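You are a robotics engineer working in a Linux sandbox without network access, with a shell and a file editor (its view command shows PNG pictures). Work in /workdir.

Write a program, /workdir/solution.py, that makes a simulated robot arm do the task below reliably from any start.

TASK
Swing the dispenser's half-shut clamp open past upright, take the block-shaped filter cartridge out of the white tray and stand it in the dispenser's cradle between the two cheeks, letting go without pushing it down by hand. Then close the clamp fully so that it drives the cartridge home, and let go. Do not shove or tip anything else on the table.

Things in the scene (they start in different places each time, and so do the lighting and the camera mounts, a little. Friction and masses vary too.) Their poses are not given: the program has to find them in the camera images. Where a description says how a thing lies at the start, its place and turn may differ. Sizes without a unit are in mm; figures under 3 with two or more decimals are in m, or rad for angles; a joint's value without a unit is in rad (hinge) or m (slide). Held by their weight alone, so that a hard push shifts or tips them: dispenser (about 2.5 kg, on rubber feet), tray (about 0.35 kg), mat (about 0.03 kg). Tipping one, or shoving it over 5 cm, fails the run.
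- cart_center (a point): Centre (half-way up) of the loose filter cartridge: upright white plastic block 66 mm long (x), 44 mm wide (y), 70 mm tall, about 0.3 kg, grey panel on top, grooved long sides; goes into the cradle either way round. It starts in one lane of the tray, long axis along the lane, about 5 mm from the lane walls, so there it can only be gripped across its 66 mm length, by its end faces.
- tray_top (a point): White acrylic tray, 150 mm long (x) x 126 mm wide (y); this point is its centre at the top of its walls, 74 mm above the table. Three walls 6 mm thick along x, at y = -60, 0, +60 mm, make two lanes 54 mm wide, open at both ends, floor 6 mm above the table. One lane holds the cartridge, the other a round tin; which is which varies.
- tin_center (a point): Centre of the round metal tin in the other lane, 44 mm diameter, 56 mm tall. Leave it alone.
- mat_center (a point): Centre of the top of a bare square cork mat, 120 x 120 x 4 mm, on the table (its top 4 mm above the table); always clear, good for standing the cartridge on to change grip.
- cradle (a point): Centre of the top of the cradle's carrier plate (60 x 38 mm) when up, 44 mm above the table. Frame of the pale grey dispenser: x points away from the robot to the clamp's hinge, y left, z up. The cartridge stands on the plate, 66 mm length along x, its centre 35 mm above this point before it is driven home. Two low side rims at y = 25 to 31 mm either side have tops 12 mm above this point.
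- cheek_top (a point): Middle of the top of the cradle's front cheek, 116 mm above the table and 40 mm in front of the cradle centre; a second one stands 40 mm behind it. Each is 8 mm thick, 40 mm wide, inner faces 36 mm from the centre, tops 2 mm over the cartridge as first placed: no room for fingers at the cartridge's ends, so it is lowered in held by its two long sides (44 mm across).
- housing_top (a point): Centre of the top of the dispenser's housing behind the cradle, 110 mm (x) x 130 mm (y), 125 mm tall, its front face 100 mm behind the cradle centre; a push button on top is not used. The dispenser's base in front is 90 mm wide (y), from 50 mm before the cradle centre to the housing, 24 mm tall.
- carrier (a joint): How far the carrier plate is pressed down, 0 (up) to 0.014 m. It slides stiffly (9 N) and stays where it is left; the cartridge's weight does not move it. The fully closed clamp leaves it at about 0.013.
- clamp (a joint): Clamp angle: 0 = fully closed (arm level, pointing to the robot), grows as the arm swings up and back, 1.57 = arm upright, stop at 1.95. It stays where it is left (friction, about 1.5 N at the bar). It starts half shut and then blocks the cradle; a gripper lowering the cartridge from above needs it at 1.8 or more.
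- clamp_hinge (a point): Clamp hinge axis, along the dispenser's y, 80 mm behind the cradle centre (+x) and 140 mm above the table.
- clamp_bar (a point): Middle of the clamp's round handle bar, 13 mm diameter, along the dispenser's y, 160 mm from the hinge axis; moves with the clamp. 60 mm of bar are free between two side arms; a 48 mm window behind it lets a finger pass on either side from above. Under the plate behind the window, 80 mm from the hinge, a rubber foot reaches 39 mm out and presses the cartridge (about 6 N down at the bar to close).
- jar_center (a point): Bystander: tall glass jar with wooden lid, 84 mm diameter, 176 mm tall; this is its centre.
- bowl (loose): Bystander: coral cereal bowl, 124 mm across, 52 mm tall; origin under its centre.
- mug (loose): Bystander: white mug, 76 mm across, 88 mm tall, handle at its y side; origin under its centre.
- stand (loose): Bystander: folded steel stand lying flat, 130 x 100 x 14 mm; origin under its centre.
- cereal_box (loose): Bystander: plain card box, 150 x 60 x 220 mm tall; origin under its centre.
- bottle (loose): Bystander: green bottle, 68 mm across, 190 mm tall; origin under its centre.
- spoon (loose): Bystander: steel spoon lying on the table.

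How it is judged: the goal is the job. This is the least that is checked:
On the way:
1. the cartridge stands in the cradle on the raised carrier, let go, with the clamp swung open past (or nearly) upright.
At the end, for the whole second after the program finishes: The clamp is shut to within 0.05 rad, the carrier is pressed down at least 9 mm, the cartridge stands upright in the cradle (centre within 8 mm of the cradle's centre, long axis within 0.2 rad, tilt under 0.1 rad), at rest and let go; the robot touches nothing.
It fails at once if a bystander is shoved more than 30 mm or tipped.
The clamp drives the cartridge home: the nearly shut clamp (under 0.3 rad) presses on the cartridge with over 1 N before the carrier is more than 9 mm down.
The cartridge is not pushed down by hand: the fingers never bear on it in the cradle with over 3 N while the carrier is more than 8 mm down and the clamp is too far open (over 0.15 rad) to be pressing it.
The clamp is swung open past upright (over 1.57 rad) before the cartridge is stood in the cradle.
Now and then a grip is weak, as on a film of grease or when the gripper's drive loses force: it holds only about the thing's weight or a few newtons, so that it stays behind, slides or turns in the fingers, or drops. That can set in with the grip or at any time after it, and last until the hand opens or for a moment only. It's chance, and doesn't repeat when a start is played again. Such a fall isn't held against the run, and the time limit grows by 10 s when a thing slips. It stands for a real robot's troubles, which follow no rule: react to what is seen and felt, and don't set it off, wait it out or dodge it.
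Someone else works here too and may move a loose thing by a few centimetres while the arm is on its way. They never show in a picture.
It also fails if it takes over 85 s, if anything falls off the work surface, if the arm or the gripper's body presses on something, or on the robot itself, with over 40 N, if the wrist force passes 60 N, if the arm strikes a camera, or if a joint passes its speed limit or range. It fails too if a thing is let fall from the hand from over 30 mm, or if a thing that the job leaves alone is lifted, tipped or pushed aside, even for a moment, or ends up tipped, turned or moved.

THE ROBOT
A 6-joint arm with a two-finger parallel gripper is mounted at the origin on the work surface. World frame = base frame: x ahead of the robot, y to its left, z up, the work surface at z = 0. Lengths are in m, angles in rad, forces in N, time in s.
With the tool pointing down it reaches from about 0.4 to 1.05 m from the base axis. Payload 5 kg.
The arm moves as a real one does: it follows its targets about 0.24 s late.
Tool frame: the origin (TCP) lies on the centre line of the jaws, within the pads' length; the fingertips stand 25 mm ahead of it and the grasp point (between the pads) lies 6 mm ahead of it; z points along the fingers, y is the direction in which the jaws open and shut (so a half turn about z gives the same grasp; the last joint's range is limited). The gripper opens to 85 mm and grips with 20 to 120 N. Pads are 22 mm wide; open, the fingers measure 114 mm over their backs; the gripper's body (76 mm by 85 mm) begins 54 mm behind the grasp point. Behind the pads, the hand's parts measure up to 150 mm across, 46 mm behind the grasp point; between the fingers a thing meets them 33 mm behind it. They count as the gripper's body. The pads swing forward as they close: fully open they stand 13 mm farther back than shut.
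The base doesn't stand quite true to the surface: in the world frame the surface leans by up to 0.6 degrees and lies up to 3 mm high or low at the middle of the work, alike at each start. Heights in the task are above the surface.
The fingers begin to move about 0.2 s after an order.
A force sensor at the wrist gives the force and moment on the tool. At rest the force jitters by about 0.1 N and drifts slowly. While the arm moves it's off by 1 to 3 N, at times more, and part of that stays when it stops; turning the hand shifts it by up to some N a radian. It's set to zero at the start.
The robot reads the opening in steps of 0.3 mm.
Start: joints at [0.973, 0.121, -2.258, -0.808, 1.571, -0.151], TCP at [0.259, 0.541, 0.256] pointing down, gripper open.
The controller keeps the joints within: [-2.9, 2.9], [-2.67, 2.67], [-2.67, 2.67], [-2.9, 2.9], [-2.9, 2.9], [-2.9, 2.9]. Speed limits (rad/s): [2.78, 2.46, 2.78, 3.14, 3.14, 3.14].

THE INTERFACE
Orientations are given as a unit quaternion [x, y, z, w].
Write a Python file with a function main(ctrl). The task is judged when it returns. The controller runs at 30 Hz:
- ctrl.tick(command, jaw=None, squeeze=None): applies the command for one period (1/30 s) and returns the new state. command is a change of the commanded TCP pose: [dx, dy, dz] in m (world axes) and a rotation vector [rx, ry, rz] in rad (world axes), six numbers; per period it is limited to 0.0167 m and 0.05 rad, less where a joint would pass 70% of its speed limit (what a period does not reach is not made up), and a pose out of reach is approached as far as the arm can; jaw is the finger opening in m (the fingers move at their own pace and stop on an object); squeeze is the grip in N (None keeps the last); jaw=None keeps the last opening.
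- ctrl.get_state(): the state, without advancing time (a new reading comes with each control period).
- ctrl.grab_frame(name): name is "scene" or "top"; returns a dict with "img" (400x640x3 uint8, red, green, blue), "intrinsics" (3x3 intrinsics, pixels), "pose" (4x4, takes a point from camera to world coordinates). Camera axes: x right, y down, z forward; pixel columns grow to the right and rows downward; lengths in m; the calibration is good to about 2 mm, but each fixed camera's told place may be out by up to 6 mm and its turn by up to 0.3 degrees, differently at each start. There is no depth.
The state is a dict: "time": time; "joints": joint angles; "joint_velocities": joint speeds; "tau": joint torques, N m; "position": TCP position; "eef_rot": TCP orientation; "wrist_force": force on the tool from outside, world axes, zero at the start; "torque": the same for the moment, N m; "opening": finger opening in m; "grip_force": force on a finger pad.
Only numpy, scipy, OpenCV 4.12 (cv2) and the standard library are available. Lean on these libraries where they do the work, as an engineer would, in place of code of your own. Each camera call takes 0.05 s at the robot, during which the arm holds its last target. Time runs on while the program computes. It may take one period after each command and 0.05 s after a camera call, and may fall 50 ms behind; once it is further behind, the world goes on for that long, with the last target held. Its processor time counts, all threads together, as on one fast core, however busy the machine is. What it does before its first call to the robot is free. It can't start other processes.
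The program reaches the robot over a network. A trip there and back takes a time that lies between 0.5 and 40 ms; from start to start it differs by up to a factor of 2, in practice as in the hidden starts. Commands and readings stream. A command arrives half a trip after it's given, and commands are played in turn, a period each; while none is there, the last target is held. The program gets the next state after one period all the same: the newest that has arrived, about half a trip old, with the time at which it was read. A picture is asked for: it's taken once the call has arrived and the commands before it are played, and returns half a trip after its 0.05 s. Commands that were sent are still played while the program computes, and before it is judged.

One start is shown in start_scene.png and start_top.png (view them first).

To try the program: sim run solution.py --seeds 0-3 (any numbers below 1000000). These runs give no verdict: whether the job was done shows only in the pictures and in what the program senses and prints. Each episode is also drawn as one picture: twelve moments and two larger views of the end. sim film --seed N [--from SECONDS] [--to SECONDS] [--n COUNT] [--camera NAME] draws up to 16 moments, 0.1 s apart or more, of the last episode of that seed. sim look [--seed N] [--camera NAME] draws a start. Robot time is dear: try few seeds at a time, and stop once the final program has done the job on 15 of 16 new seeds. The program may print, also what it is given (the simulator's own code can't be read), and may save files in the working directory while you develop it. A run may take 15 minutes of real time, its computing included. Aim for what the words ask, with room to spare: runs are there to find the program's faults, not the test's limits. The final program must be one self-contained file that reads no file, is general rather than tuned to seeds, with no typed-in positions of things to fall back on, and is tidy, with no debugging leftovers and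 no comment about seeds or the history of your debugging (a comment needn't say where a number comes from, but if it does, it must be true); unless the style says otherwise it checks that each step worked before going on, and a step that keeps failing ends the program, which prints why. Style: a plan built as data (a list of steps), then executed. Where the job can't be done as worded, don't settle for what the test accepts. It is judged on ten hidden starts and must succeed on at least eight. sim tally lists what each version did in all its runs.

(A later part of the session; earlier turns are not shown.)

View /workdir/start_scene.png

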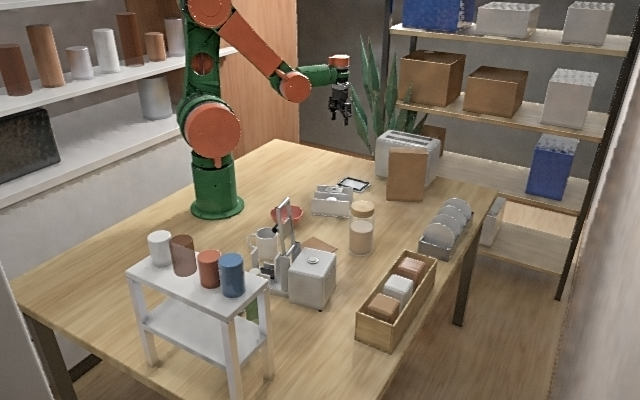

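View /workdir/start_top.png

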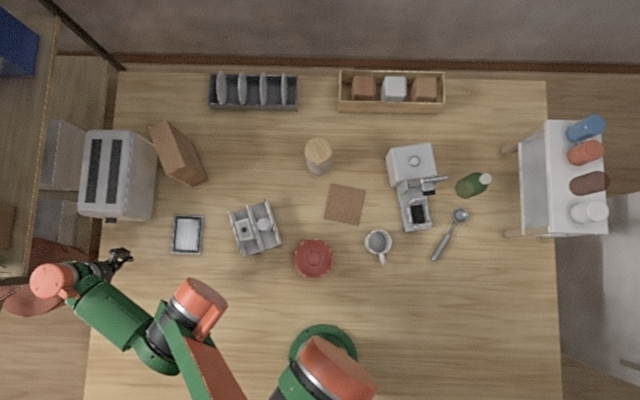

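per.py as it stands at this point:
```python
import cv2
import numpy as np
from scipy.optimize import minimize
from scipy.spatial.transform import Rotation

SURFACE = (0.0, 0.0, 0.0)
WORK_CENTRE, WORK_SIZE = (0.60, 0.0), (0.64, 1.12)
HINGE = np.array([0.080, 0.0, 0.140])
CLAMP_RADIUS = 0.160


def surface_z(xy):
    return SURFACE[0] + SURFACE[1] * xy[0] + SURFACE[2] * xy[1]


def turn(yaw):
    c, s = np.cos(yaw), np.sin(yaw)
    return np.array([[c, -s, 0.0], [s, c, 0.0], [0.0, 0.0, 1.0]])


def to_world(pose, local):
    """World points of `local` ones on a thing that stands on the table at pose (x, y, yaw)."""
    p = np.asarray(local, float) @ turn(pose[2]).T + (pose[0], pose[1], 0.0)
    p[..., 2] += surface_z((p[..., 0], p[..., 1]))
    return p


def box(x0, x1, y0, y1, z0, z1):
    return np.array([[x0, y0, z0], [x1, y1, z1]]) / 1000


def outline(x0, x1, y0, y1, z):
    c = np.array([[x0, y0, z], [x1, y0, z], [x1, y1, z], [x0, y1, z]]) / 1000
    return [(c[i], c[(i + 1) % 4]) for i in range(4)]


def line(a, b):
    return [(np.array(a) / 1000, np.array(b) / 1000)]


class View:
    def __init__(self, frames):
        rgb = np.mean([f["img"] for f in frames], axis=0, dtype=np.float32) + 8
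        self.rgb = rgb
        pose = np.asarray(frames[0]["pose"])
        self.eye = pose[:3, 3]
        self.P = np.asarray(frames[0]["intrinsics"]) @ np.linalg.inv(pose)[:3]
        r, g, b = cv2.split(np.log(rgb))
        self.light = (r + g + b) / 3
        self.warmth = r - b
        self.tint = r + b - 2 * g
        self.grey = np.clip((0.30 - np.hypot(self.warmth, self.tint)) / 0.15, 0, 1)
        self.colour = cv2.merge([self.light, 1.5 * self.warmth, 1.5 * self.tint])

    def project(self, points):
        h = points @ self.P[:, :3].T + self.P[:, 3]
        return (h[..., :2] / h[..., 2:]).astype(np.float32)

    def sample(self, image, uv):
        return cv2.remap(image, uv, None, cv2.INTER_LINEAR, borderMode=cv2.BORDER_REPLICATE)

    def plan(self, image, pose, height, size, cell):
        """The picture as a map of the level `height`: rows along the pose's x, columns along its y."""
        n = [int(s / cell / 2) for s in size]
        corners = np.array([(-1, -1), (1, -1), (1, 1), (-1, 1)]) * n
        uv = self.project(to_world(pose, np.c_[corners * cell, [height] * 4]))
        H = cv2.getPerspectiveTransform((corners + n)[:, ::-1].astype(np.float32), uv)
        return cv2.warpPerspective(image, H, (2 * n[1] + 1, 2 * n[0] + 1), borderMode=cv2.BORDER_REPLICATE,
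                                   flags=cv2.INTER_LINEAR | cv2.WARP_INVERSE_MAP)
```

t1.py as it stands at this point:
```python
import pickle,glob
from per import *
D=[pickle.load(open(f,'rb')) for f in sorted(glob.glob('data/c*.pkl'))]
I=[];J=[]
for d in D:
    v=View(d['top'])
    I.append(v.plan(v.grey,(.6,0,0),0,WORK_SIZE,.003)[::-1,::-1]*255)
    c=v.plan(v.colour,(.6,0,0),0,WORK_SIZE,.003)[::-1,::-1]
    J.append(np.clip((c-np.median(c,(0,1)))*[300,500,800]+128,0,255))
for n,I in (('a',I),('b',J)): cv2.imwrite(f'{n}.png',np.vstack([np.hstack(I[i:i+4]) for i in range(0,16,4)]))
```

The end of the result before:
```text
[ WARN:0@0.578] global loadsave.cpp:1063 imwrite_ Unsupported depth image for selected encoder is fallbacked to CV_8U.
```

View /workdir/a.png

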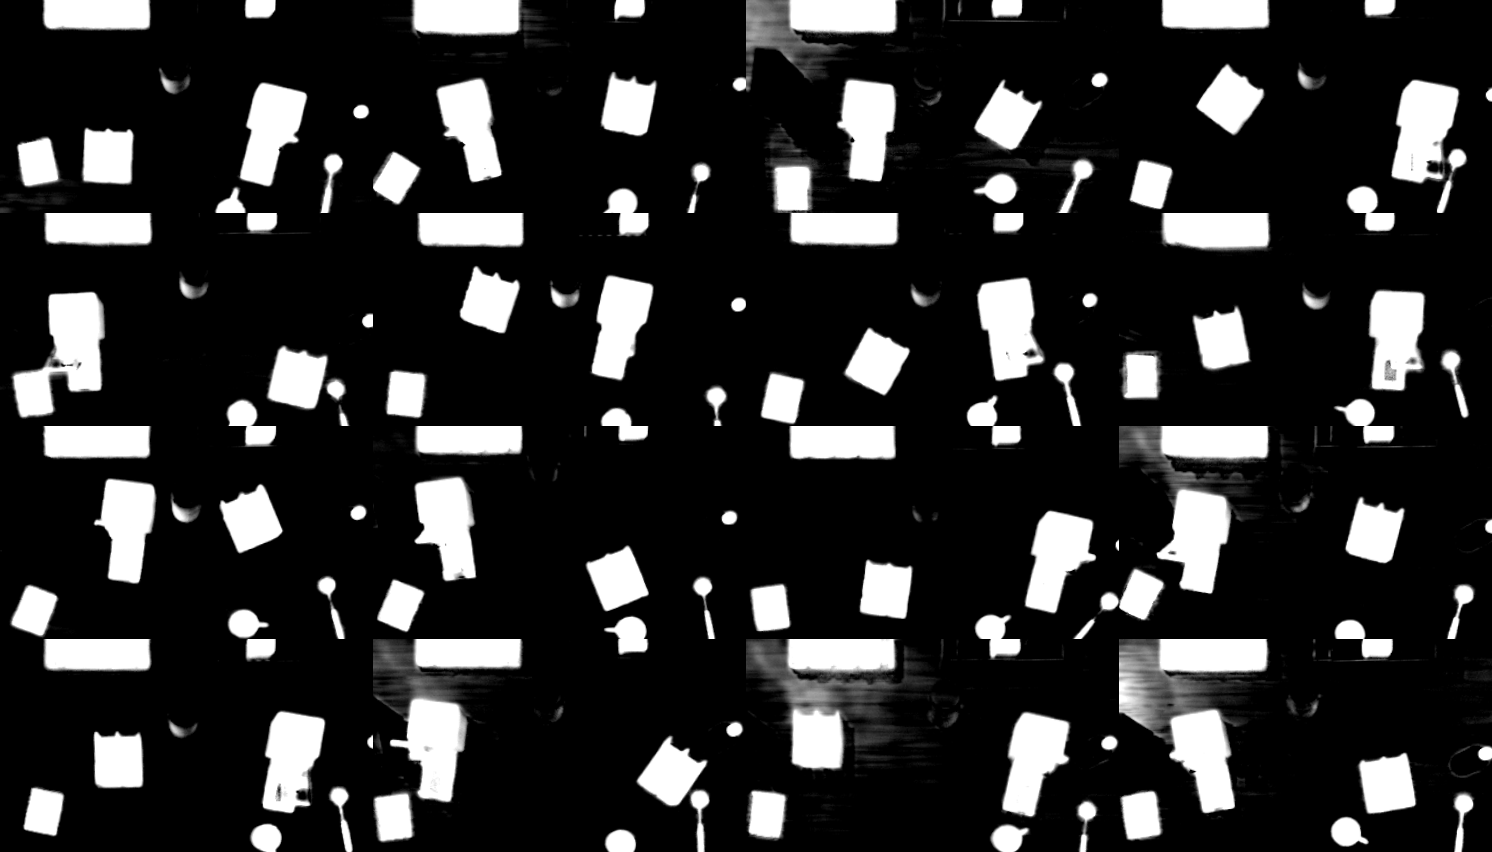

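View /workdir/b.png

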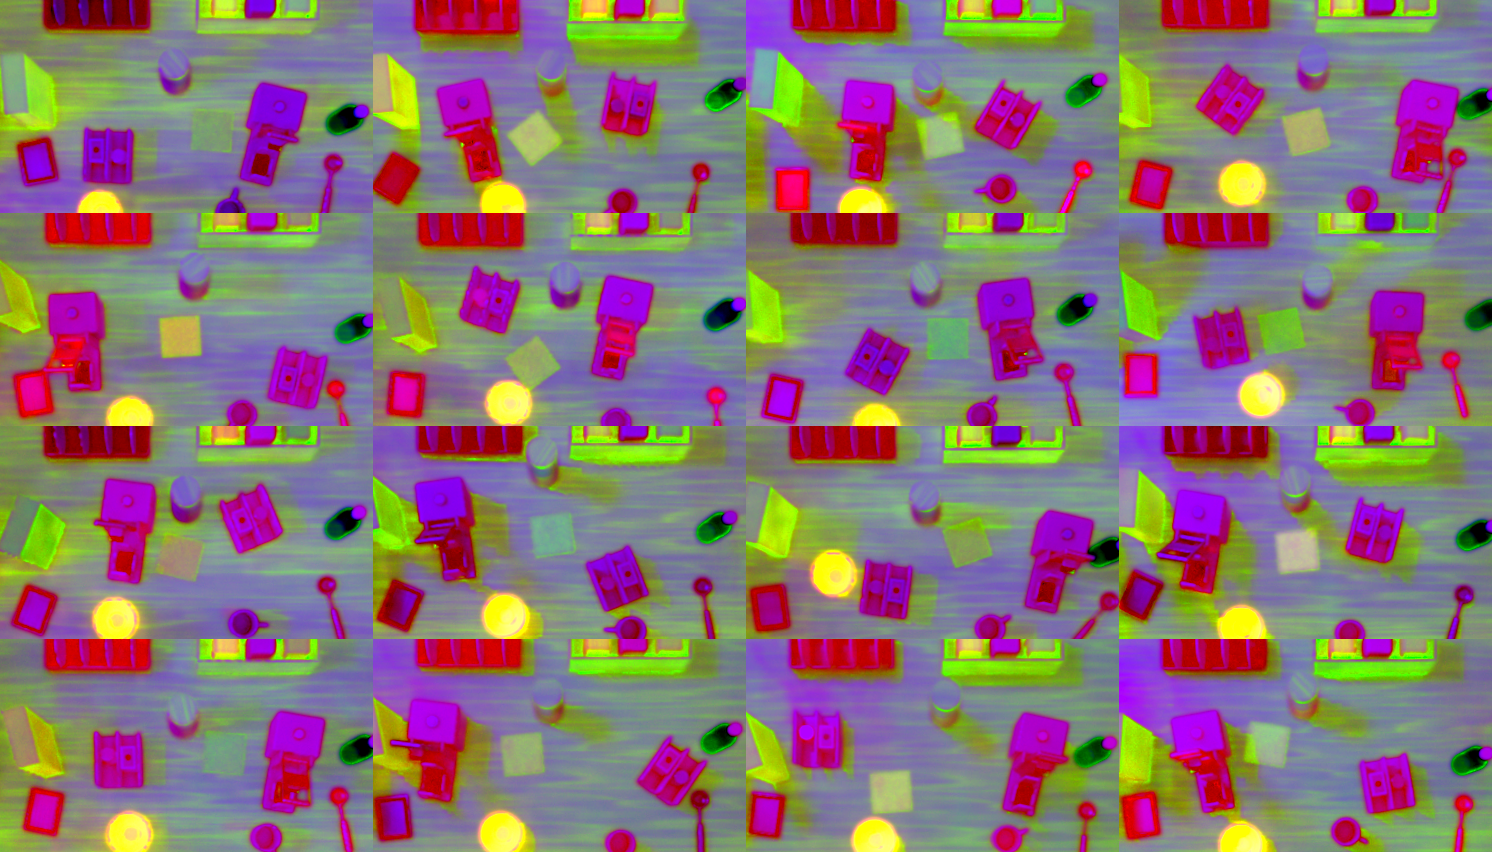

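```bash
cd /workdir; cat > per.py <<'E'
import cv2
import numpy as np
from scipy.optimize import minimize
from scipy.spatial.transform import Rotation

SURFACE = (0.0, 0.0, 0.0)
WORK_CENTRE, WORK_SIZE = (0.60, 0.0, 0.0), (0.72, 1.24)
HINGE = np.array([0.080, 0.0, 0.140])
CLAMP_RADIUS = 0.160


def surface_z(xy):
    return SURFACE[0] + SURFACE[1] * xy[0] + SURFACE[2] * xy[1]


def turn(yaw):
    c, s = np.cos(yaw), np.sin(yaw)
    return np.array([[c, -s, 0.0], [s, c, 0.0], [0.0, 0.0, 1.0]])


def to_world(pose, local):
    """World points of `local` ones on a thing that stands on the table at pose (x, y, yaw)."""
    p = np.asarray(local, float) @ turn(pose[2]).T + (pose[0], pose[1], 0.0)
    p[..., 2] += surface_z((p[..., 0], p[..., 1]))
    return p


def on_clamp(angle, local):
    """Dispenser-frame points of `local` ones on the clamp (x along its arm from the hinge, z up when shut)."""
    c, s = np.cos(angle), np.sin(angle)
    return HINGE + np.asarray(local) @ np.array([[-c, 0, s], [0, 1, 0], [s, 0, c]])


class View:
    """Averaged pictures of one camera, split into brightness and colour."""

    def __init__(self, frames):
        self.rgb = rgb = np.mean([f["img"] for f in frames], axis=0, dtype=np.float32)
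        pose = np.asarray(frames[0]["pose"])
        self.eye = pose[:3, 3]
        self.matrix = np.asarray(frames[0]["intrinsics"]) @ np.linalg.inv(pose)[:3]
        r, g, b = cv2.split(np.log(rgb + 8))
        self.bright = rgb.mean(axis=2)
        self.warmth = r - b
        self.colour = cv2.merge([self.bright / np.median(self.bright[::4, ::4]), self.warmth])
        self.wood = np.median(self.plan(self.warmth, WORK_CENTRE, 0.0, WORK_SIZE, 0.02))
        self.grey = np.clip(2.0 - 3.0 * np.hypot(self.warmth, r + b - 2 * g) / self.wood, 0, 1)

    def project(self, points):
        h = points @ self.matrix[:, :3].T + self.matrix[:, 3]
        return (h[..., :2] / h[..., 2:]).astype(np.float32)

    def plan(self, image, pose, height, size, cell):
        """The picture as a map of the level `height` around pose: rows along its x, columns along its y."""
        n = np.round(np.array(size) / cell / 2).astype(int)
        corners = np.array([(-1, -1), (1, -1), (1, 1), (-1, 1)]) * n
        uv = self.project(to_world(pose, np.c_[corners * cell, [height] * 4]))
        warp = cv2.getPerspectiveTransform((corners + n)[:, ::-1].astype(np.float32), uv)
        return cv2.warpPerspective(image, warp, (2 * n[1] + 1, 2 * n[0] + 1), borderMode=cv2.BORDER_REPLICATE,
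                                   flags=cv2.INTER_LINEAR | cv2.WARP_INVERSE_MAP)


def rectangle(x0, x1, y0, y1, yaw, half, cell):
    """Soft mask of a rectangle (mm) turned by yaw, in a plan of half-width `half` cells."""
    i, j = np.mgrid[-half:half + 1, -half:half + 1] * cell * 1000
    x, y = np.cos(yaw) * i + np.sin(yaw) * j, np.cos(yaw) * j - np.sin(yaw) * i
    depth = np.minimum(np.minimum(x - x0, x1 - x), np.minimum(y - y0, y1 - y))
    return np.clip(depth / (cell * 1000) + 0.5, 0, 1).astype(np.float32)


def mean_under(plan, mask):
    return cv2.filter2D(plan, -1, mask / mask.sum(), borderType=cv2.BORDER_REPLICATE)


def search(score_map, yaws, centre, cell):
    """Pose and score of the best cell in the plans score_map(yaw) around `centre`."""
    best = None, -np.inf
    for yaw in yaws:
        scores = score_map(yaw)
        _, top, _, (col, row) = cv2.minMaxLoc(scores)
        if top > best[1]:
            offset = (np.array([row, col]) - np.array(scores.shape) // 2) * cell
            best = np.array([*(offset + centre[:2]), yaw]), top
    return best


def polish(score, pose, steps):
    """Pose and score at the local maximum of score near `pose`."""
    n = len(pose)
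    result = minimize(lambda d: -score(pose + d * steps), np.zeros(n), method="Nelder-Mead",
                      options=dict(initial_simplex=np.r_[[np.zeros(n)], np.eye(n)], xatol=0.02, fatol=1.0))
    return pose + result.x * steps, -result.fun


def segments(*ends):
    """Sample points along segments given by their ends in mm."""
    ends = np.array(ends, float).reshape(-1, 2, 3) / 1000
    return ends[:, :1] + np.linspace(0.1, 0.9, 12)[:, None] * (ends[:, 1:] - ends[:, :1])


def outline(x0, x1, y0, y1, z):
    corners = [(x0, y0, z), (x1, y0, z), (x1, y1, z), (x0, y1, z)]
    return [(corners[i - 1], corners[i]) for i in range(4)]


def edge_contrast(view, image, points, reach):
    """Mean difference across each sampled segment, `reach` pixels to either side, per channel."""
    uv = view.project(points)
    along = uv[:, -1:] - uv[:, :1]
    normal = along[..., ::-1] * np.float32([reach, -reach]) / np.linalg.norm(along, axis=2, keepdims=True)
    left, right = (cv2.remap(image, uv + s * normal, None, cv2.INTER_CUBIC) for s in (1, -1))
    return (left - right).mean(axis=1)


def dispenser_edges(view, pose):
    """Edges of the dispenser that face the camera."""
    eye = (view.eye - (pose[0], pose[1], 0)) @ turn(pose[2]) * 1000
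    side = np.sign(eye[1])
    ends = [((105, -64, 124), (205, -64, 124)), ((105, 64, 124), (205, 64, 124)), ((209, -60, 124), (209, 60, 124))]
    if abs(eye[1]) > 120:
        ends += [((105, 65 * side, 6), (205, 65 * side, 6)), ((-45, 45 * side, 6), (60, 45 * side, 6))]
    else:
        ends += [((-45, 45 * side, 23), (60, 45 * side, 23))]
    if eye[0] < 0:
        ends += [((-45, -45 * side, 23), (40, -45 * side, 23)), ((-50, -40, 6), (-50, 40, 6))]
        ends += outline(-30, 30, -19, 19, 44)
    else:
        ends += [((210, -60, 6), (210, 60, 6)), ((209, -64 * side, 10), (209, -64 * side, 120)),
                 ((101, 64 * side, 10), (101, 64 * side, 120)), ((101, -60, 124), (101, 60, 124))]
    return segments(*ends)


def fit_edges(view, edges, pose):
    for reach in (2.0, 0.8):
        image = cv2.GaussianBlur(view.colour, (0, 0), reach / 2)
        pose, _ = polish(lambda p: np.sqrt(np.linalg.norm(
            edge_contrast(view, image, to_world(p, edges), reach), axis=1) + 0.02).mean(),
            pose, reach * np.array([0.002, 0.002, 0.012]))
    return pose


def find_dispenser(view):
    cell, half = 0.008, 31
    top, base = (view.plan(view.grey, WORK_CENTRE, z, WORK_SIZE, cell) for z in (0.125, 0.024))
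    dark = view.plan(np.clip(1.6 - 2 * view.colour[..., 0], 0, 1) * view.grey, WORK_CENTRE, 0.044, WORK_SIZE, cell)

    def score_map(yaw):
        def part(*limits):
            return rectangle(*limits, yaw, half, cell)
        return (mean_under(top, part(100, 210, -65, 65))
                - mean_under(top, part(100, 234, -89, 89) - part(100, 210, -65, 65))
                + mean_under(base, part(-50, 100, -45, 45))
                - mean_under(base, part(-74, 60, -69, 69) - part(-50, 60, -45, 45))
                + 0.5 * mean_under(dark, part(-30, 30, -19, 19)))

    pose, score = search(score_map, np.arange(-0.9, 0.91, 0.06), WORK_CENTRE, cell)
    return fit_edges(view, dispenser_edges(view, pose), pose), score


def find_mat(view):
    cell, half = 0.005, 22
    warmth = view.plan(view.warmth, WORK_CENTRE, 0.004, WORK_SIZE, cell)
    warmth = np.where(warmth < 0.6 * view.wood, view.wood, warmth).astype(np.float32)
    spread = np.sqrt(np.maximum(cv2.blur(warmth ** 2, (17, 17)) - cv2.blur(warmth, (17, 17)) ** 2, 0))

    def score_map(yaw):
        steps = [cv2.filter2D(warmth, -1, (rectangle(45, 60, -55, 55, a, half, cell)
                                           - rectangle(60, 75, -55, 55, a, half, cell)) / 66)
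                 for a in yaw + np.arange(4) * np.pi / 2]
        return np.min(steps, axis=0) + np.minimum(np.mean(steps, axis=0), 0.05) - 0.5 * spread

    return search(score_map, np.arange(0, np.pi / 2, np.pi / 24), WORK_CENTRE, cell)


def cartridge_top(yaw, half, cell):
    """How the cartridge's top looks: white rim, grey panel, dark dot."""
    i, j = np.mgrid[-half:half + 1, -half:half + 1] * cell
    dot = np.clip((0.007 - np.hypot(i, j)) / cell + 0.5, 0, 1)
    look = 0.6 + 0.4 * rectangle(-33, 33, -22, 22, yaw, half, cell) \
        - 0.25 * rectangle(-26, 26, -15, 15, yaw, half, cell) - 0.5 * dot
    return cv2.GaussianBlur(look.astype(np.float32), (0, 0), 0.002 / cell)


def find_cartridge(view, height, centre=WORK_CENTRE, size=WORK_SIZE):
    cell, half = 0.003, 12
    plan = view.plan(view.bright, centre, height, size, cell)
    grey = cv2.blur(view.plan(view.grey, centre, height, size, cell), (11, 11))[half:-half, half:-half]

    def score_map(yaw):
        mask = (rectangle(-36, 36, -24, 24, yaw, half, cell) > 0.5).astype(np.float32)
        match = cv2.matchTemplate(plan, cartridge_top(yaw, half, cell), cv2.TM_CCOEFF_NORMED, mask=mask)
        return np.nan_to_num(match, posinf=0, neginf=0) * grey

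    pose, _ = search(score_map, np.arange(0, np.pi, np.pi / 12), centre, cell)
    template = cartridge_top(0, 24, 0.0015)[:, 8:-8]
    return polish(lambda p: cv2.matchTemplate(view.plan(view.bright, p, height, (0.072, 0.048), 0.0015), template,
                                              cv2.TM_CCOEFF_NORMED)[0, 0], pose, np.array([0.002, 0.002, 0.08]))


CLAMP_EDGES = segments(*[((20, y, z), (155, y, z)) for y, z in ((-36, 6), (-36, -6), (-30, 6), (30, 6), (36, 6), (36,-6))],
                       *[((x, -30, z), (x, 30, z)) for x, z in ((166, 0), (154, 0), (160,6), (160,-6), (105, 4), (55, 4))])
def clamp_scores(view, pose, angles):
    pts = np.concatenate([to_world(pose, on_clamp(a, CLAMP_EDGES)) for a in angles])
    c = np.linalg.norm(edge_contrast(view, view.colour, pts, 1.0), axis=1)
    return np.sqrt(c).reshape(len(angles), -1).mean(axis=1)
E
cat > t1.py <<'E'
import pickle,glob,time
from per import *
cv2.setNumThreads(1)
np.set_printoptions(precision=4,suppress=True,linewidth=200)
D=[pickle.load(open(f,'rb')) for f in sorted(glob.glob('data/c*.pkl'))]
I=[];J=[];C=[];R=[]
def draw(v,sets,c,w,h,s):
    u=np.round(v.project(c)).astype(int); o=u-[w//2,h//2]
    im=cv2.resize(v.rgb[o[1]:o[1]+h,o[0]:o[0]+w,::-1].astype(np.uint8),None,fx=s,fy=s,interpolation=cv2.INTER_CUBIC)
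    for P in sets:
        for p in ((v.project(P)-o+.5)*s-.5).reshape(-1,2): cv2.circle(im,tuple(np.round(p).astype(int)),1,(0,0,255),-1)
    return im
for d in D:
    T=[time.process_time()]
    v=View(d['top']);w=View(d['scene']);T+=[time.process_time()]
    p,s=find_dispenser(v);T+=[time.process_time()]
    q=fit_edges(w,dispenser_edges(w,p),p)
    A=np.arange(0,1.96,.01);a=clamp_scores(v,p,A);b=clamp_scores(w,q,A);an=A[(a+b).argmax()];T+=[time.process_time()]
    m,sm=find_mat(v);T+=[time.process_time()]
    c,sc=find_cartridge(v,.076);T+=[time.process_time()]
    print(p,round(s,2),(q-p)*1000,A[a.argmax()],A[b.argmax()],an,m,round(sm,3),c,round(sc,2),np.diff(T).round(2))
    I.append(draw(v,[to_world(p,dispenser_edges(v,p)),to_world(p,on_clamp(an,CLAMP_EDGES))],to_world(p,[.08,0,.1]),90,110,5))
    J.append(draw(w,[to_world(q,dispenser_edges(w,q)),to_world(q,on_clamp(an,CLAMP_EDGES))],to_world(q,[.08,0,.14]),90,120,5))
    C.append(v.plan(v.bright,c,.076,(.1,.1),.0005))
    R.append(draw(v,[to_world(m,segments(*outline(-60,60,-60,60,4))),to_world(c,segments(*outline(-33,33,-22,22,76)))],np.array([.6,0,0]),320,180,1))
for n,I in (('a',I),('b',J),('r',R)): cv2.imwrite(f'{n}.png',np.vstack([np.hstack(I[i:i+4]) for i in range(0,16,4)]))
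M=np.mean([c/c[60:140,70:130].mean() for c in C],0);print(M[100,100::4].round(2),M[100::4,100].round(2))
E
python3 t1.py
```

View /workdir/a.png

View /workdir/b.png

View /workdir/r.png

```text
[ 0.422  -0.2154 -0.2394] 2.14 [-16.6704  -0.8807  79.6077] 1.34 1.36 1.34 [0.29   0.265  1.0472] 0.082 [0.4607 0.2546 0.0023] 0.94 [0.03 0.21 0.03 0.14 0.19]
[0.4326 0.2263 0.2122] 2.24 [ 12.7469 -23.5299  79.6845] 1.37 1.31 1.3800000000000001 [ 0.915 -0.315  0.   ] 0.114 [ 0.5915 -0.2282  2.9256] 0.82 [0.02 0.22 0.02 0.13 0.18]
[ 0.4299  0.1931 -0.1027] 2.21 [ -0.1721  -4.3729 -18.2585] 1.44 1.41 1.4000000000000001 [ 0.915 -0.33   0.   ] 0.129 [ 0.5929 -0.1991  2.6284] 0.91 [0.02 0.22 0.03 0.13 0.19]
[ 0.4295 -0.3108 -0.204 ] 1.74 [-11.2712   0.7677  12.5029] 0.5700000000000001 0.66 0.64 [0.37   0.195  0.3927] 0.108 [0.5898 0.192  2.512 ] 0.93 [0.02 0.21 0.03 0.13 0.18]
[0.4365 0.302  0.0517] 1.98 [  1.6916 -15.9089  42.5442] 0.97 1.01 0.97 [0.31   0.175  1.4399] 0.104 [ 0.4176 -0.2874  2.9121] 0.92 [0.02 0.2  0.02 0.12 0.16]
[ 0.4776 -0.1507 -0.199 ] 2.08 [ -4.5182   9.7322 -22.4832] 0.9400000000000001 0.97 0.9500000000000001 [0.345  0.155  0.5236] 0.112 [0.6367 0.1715 2.8434] 0.89 [0.02 0.2  0.03 0.12 0.18]
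[ 0.4723 -0.2264  0.1452] 1.87 [ 16.1743 -17.131   39.9102] 0.86 0.92 0.9400000000000001 [ 0.54  -0.045  0.   ] 0.084 [0.4795 0.186  2.6264] 0.93 [0.02 0.21 0.03 0.13 0.19]
[ 0.4414 -0.2481 -0.0507] 1.65 [ 0.03   -5.0913 33.9625] 1.0 1.03 1.03 [0.565  0.07   0.2618] 0.101 [0.5433 0.2108 0.1684] 0.9 [0.02 0.22 0.02 0.13 0.19]
[ 0.5039  0.1789 -0.1234] 2.1 [-1.2465 -1.0868 43.3859] 1.36 1.31 1.36 [0.33   0.22   1.4399] 0.103 [ 0.6168 -0.1573  0.382 ] 0.9 [0.02 0.22 0.03 0.15 0.18]
[0.5109 0.3003 0.1513] 2.02 [-8.0245 -0.2    81.5507] 1.3 1.05 1.17 [0.335  0.155  1.0472] 0.093 [ 0.4668 -0.1927  0.343 ] 0.88 [0.02 0.21 0.02 0.13 0.18]
[ 0.4175 -0.3303 -0.2338] 2.05 [ 1.5569 -8.5846 24.2465] 1.48 1.49 1.49 [ 0.915  -0.33    1.4399] 0.105 [ 0.4197  0.1025 -0.144 ] 0.91 [0.02 0.22 0.02 0.13 0.19]
[ 0.4726  0.3145 -0.1486] 2.08 [ 10.3441 -22.1959 -11.03  ] 1.12 1.1500000000000001 1.1300000000000001 [ 0.915 -0.325  0.   ] 0.111 [ 0.6148 -0.1726  2.8563] 0.88 [0.02 0.22 0.02 0.14 0.19]
[ 0.4538 -0.2784 -0.1781] 1.63 [ 2.2251 -1.8216 56.8547] 0.6900000000000001 0.75 0.72 [0.335  0.175  1.4399] 0.079 [0.5514 0.1649 0.0386] 0.95 [0.02 0.21 0.02 0.13 0.18]
[ 0.486   0.3615 -0.1068] 1.94 [  0.9014  -3.0492 -48.5566] 1.46 1.3900000000000001 1.47 [0.57   0.11   0.1309] 0.094 [ 0.5444 -0.3081  2.5057] 0.92 [0.02 0.22 0.03 0.12 0.19]
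[ 0.448  -0.2639 -0.225 ] 1.9 [ 0.3809 -6.1095 28.8744] 1.4000000000000001 1.42 1.41 [0.46  0.125 0.   ] 0.095 [ 0.6089  0.3008 -0.0137] 0.81 [0.02 0.22 0.02 0.13 0.18]
[0.456  0.2644 0.1902] 2.13 [ -6.7119  13.231  -17.1811] 1.49 1.48 1.49 [ 0.915 -0.32   0.   ] 0.129 [ 0.4771 -0.205   0.1905] 0.92 [0.02 0.21 0.02 0.13 0.18]
[0.36 0.37 0.45 0.6  0.79 0.97 1.12 1.22 1.29 1.28 1.19 1.06 0.95 1.   1.13 1.21 1.18 1.06 0.95 0.9  0.92 0.94 0.96 0.96 0.97 0.98] [0.36 0.37 0.44 0.58 0.79 0.98 1.08 1.11 1.1  1.09 1.09 1.11 1.17 1.26 1.31 1.28 1.17 1.03 0.94 0.9  0.9  0.91 0.91 0.91 0.9  0.91]
```

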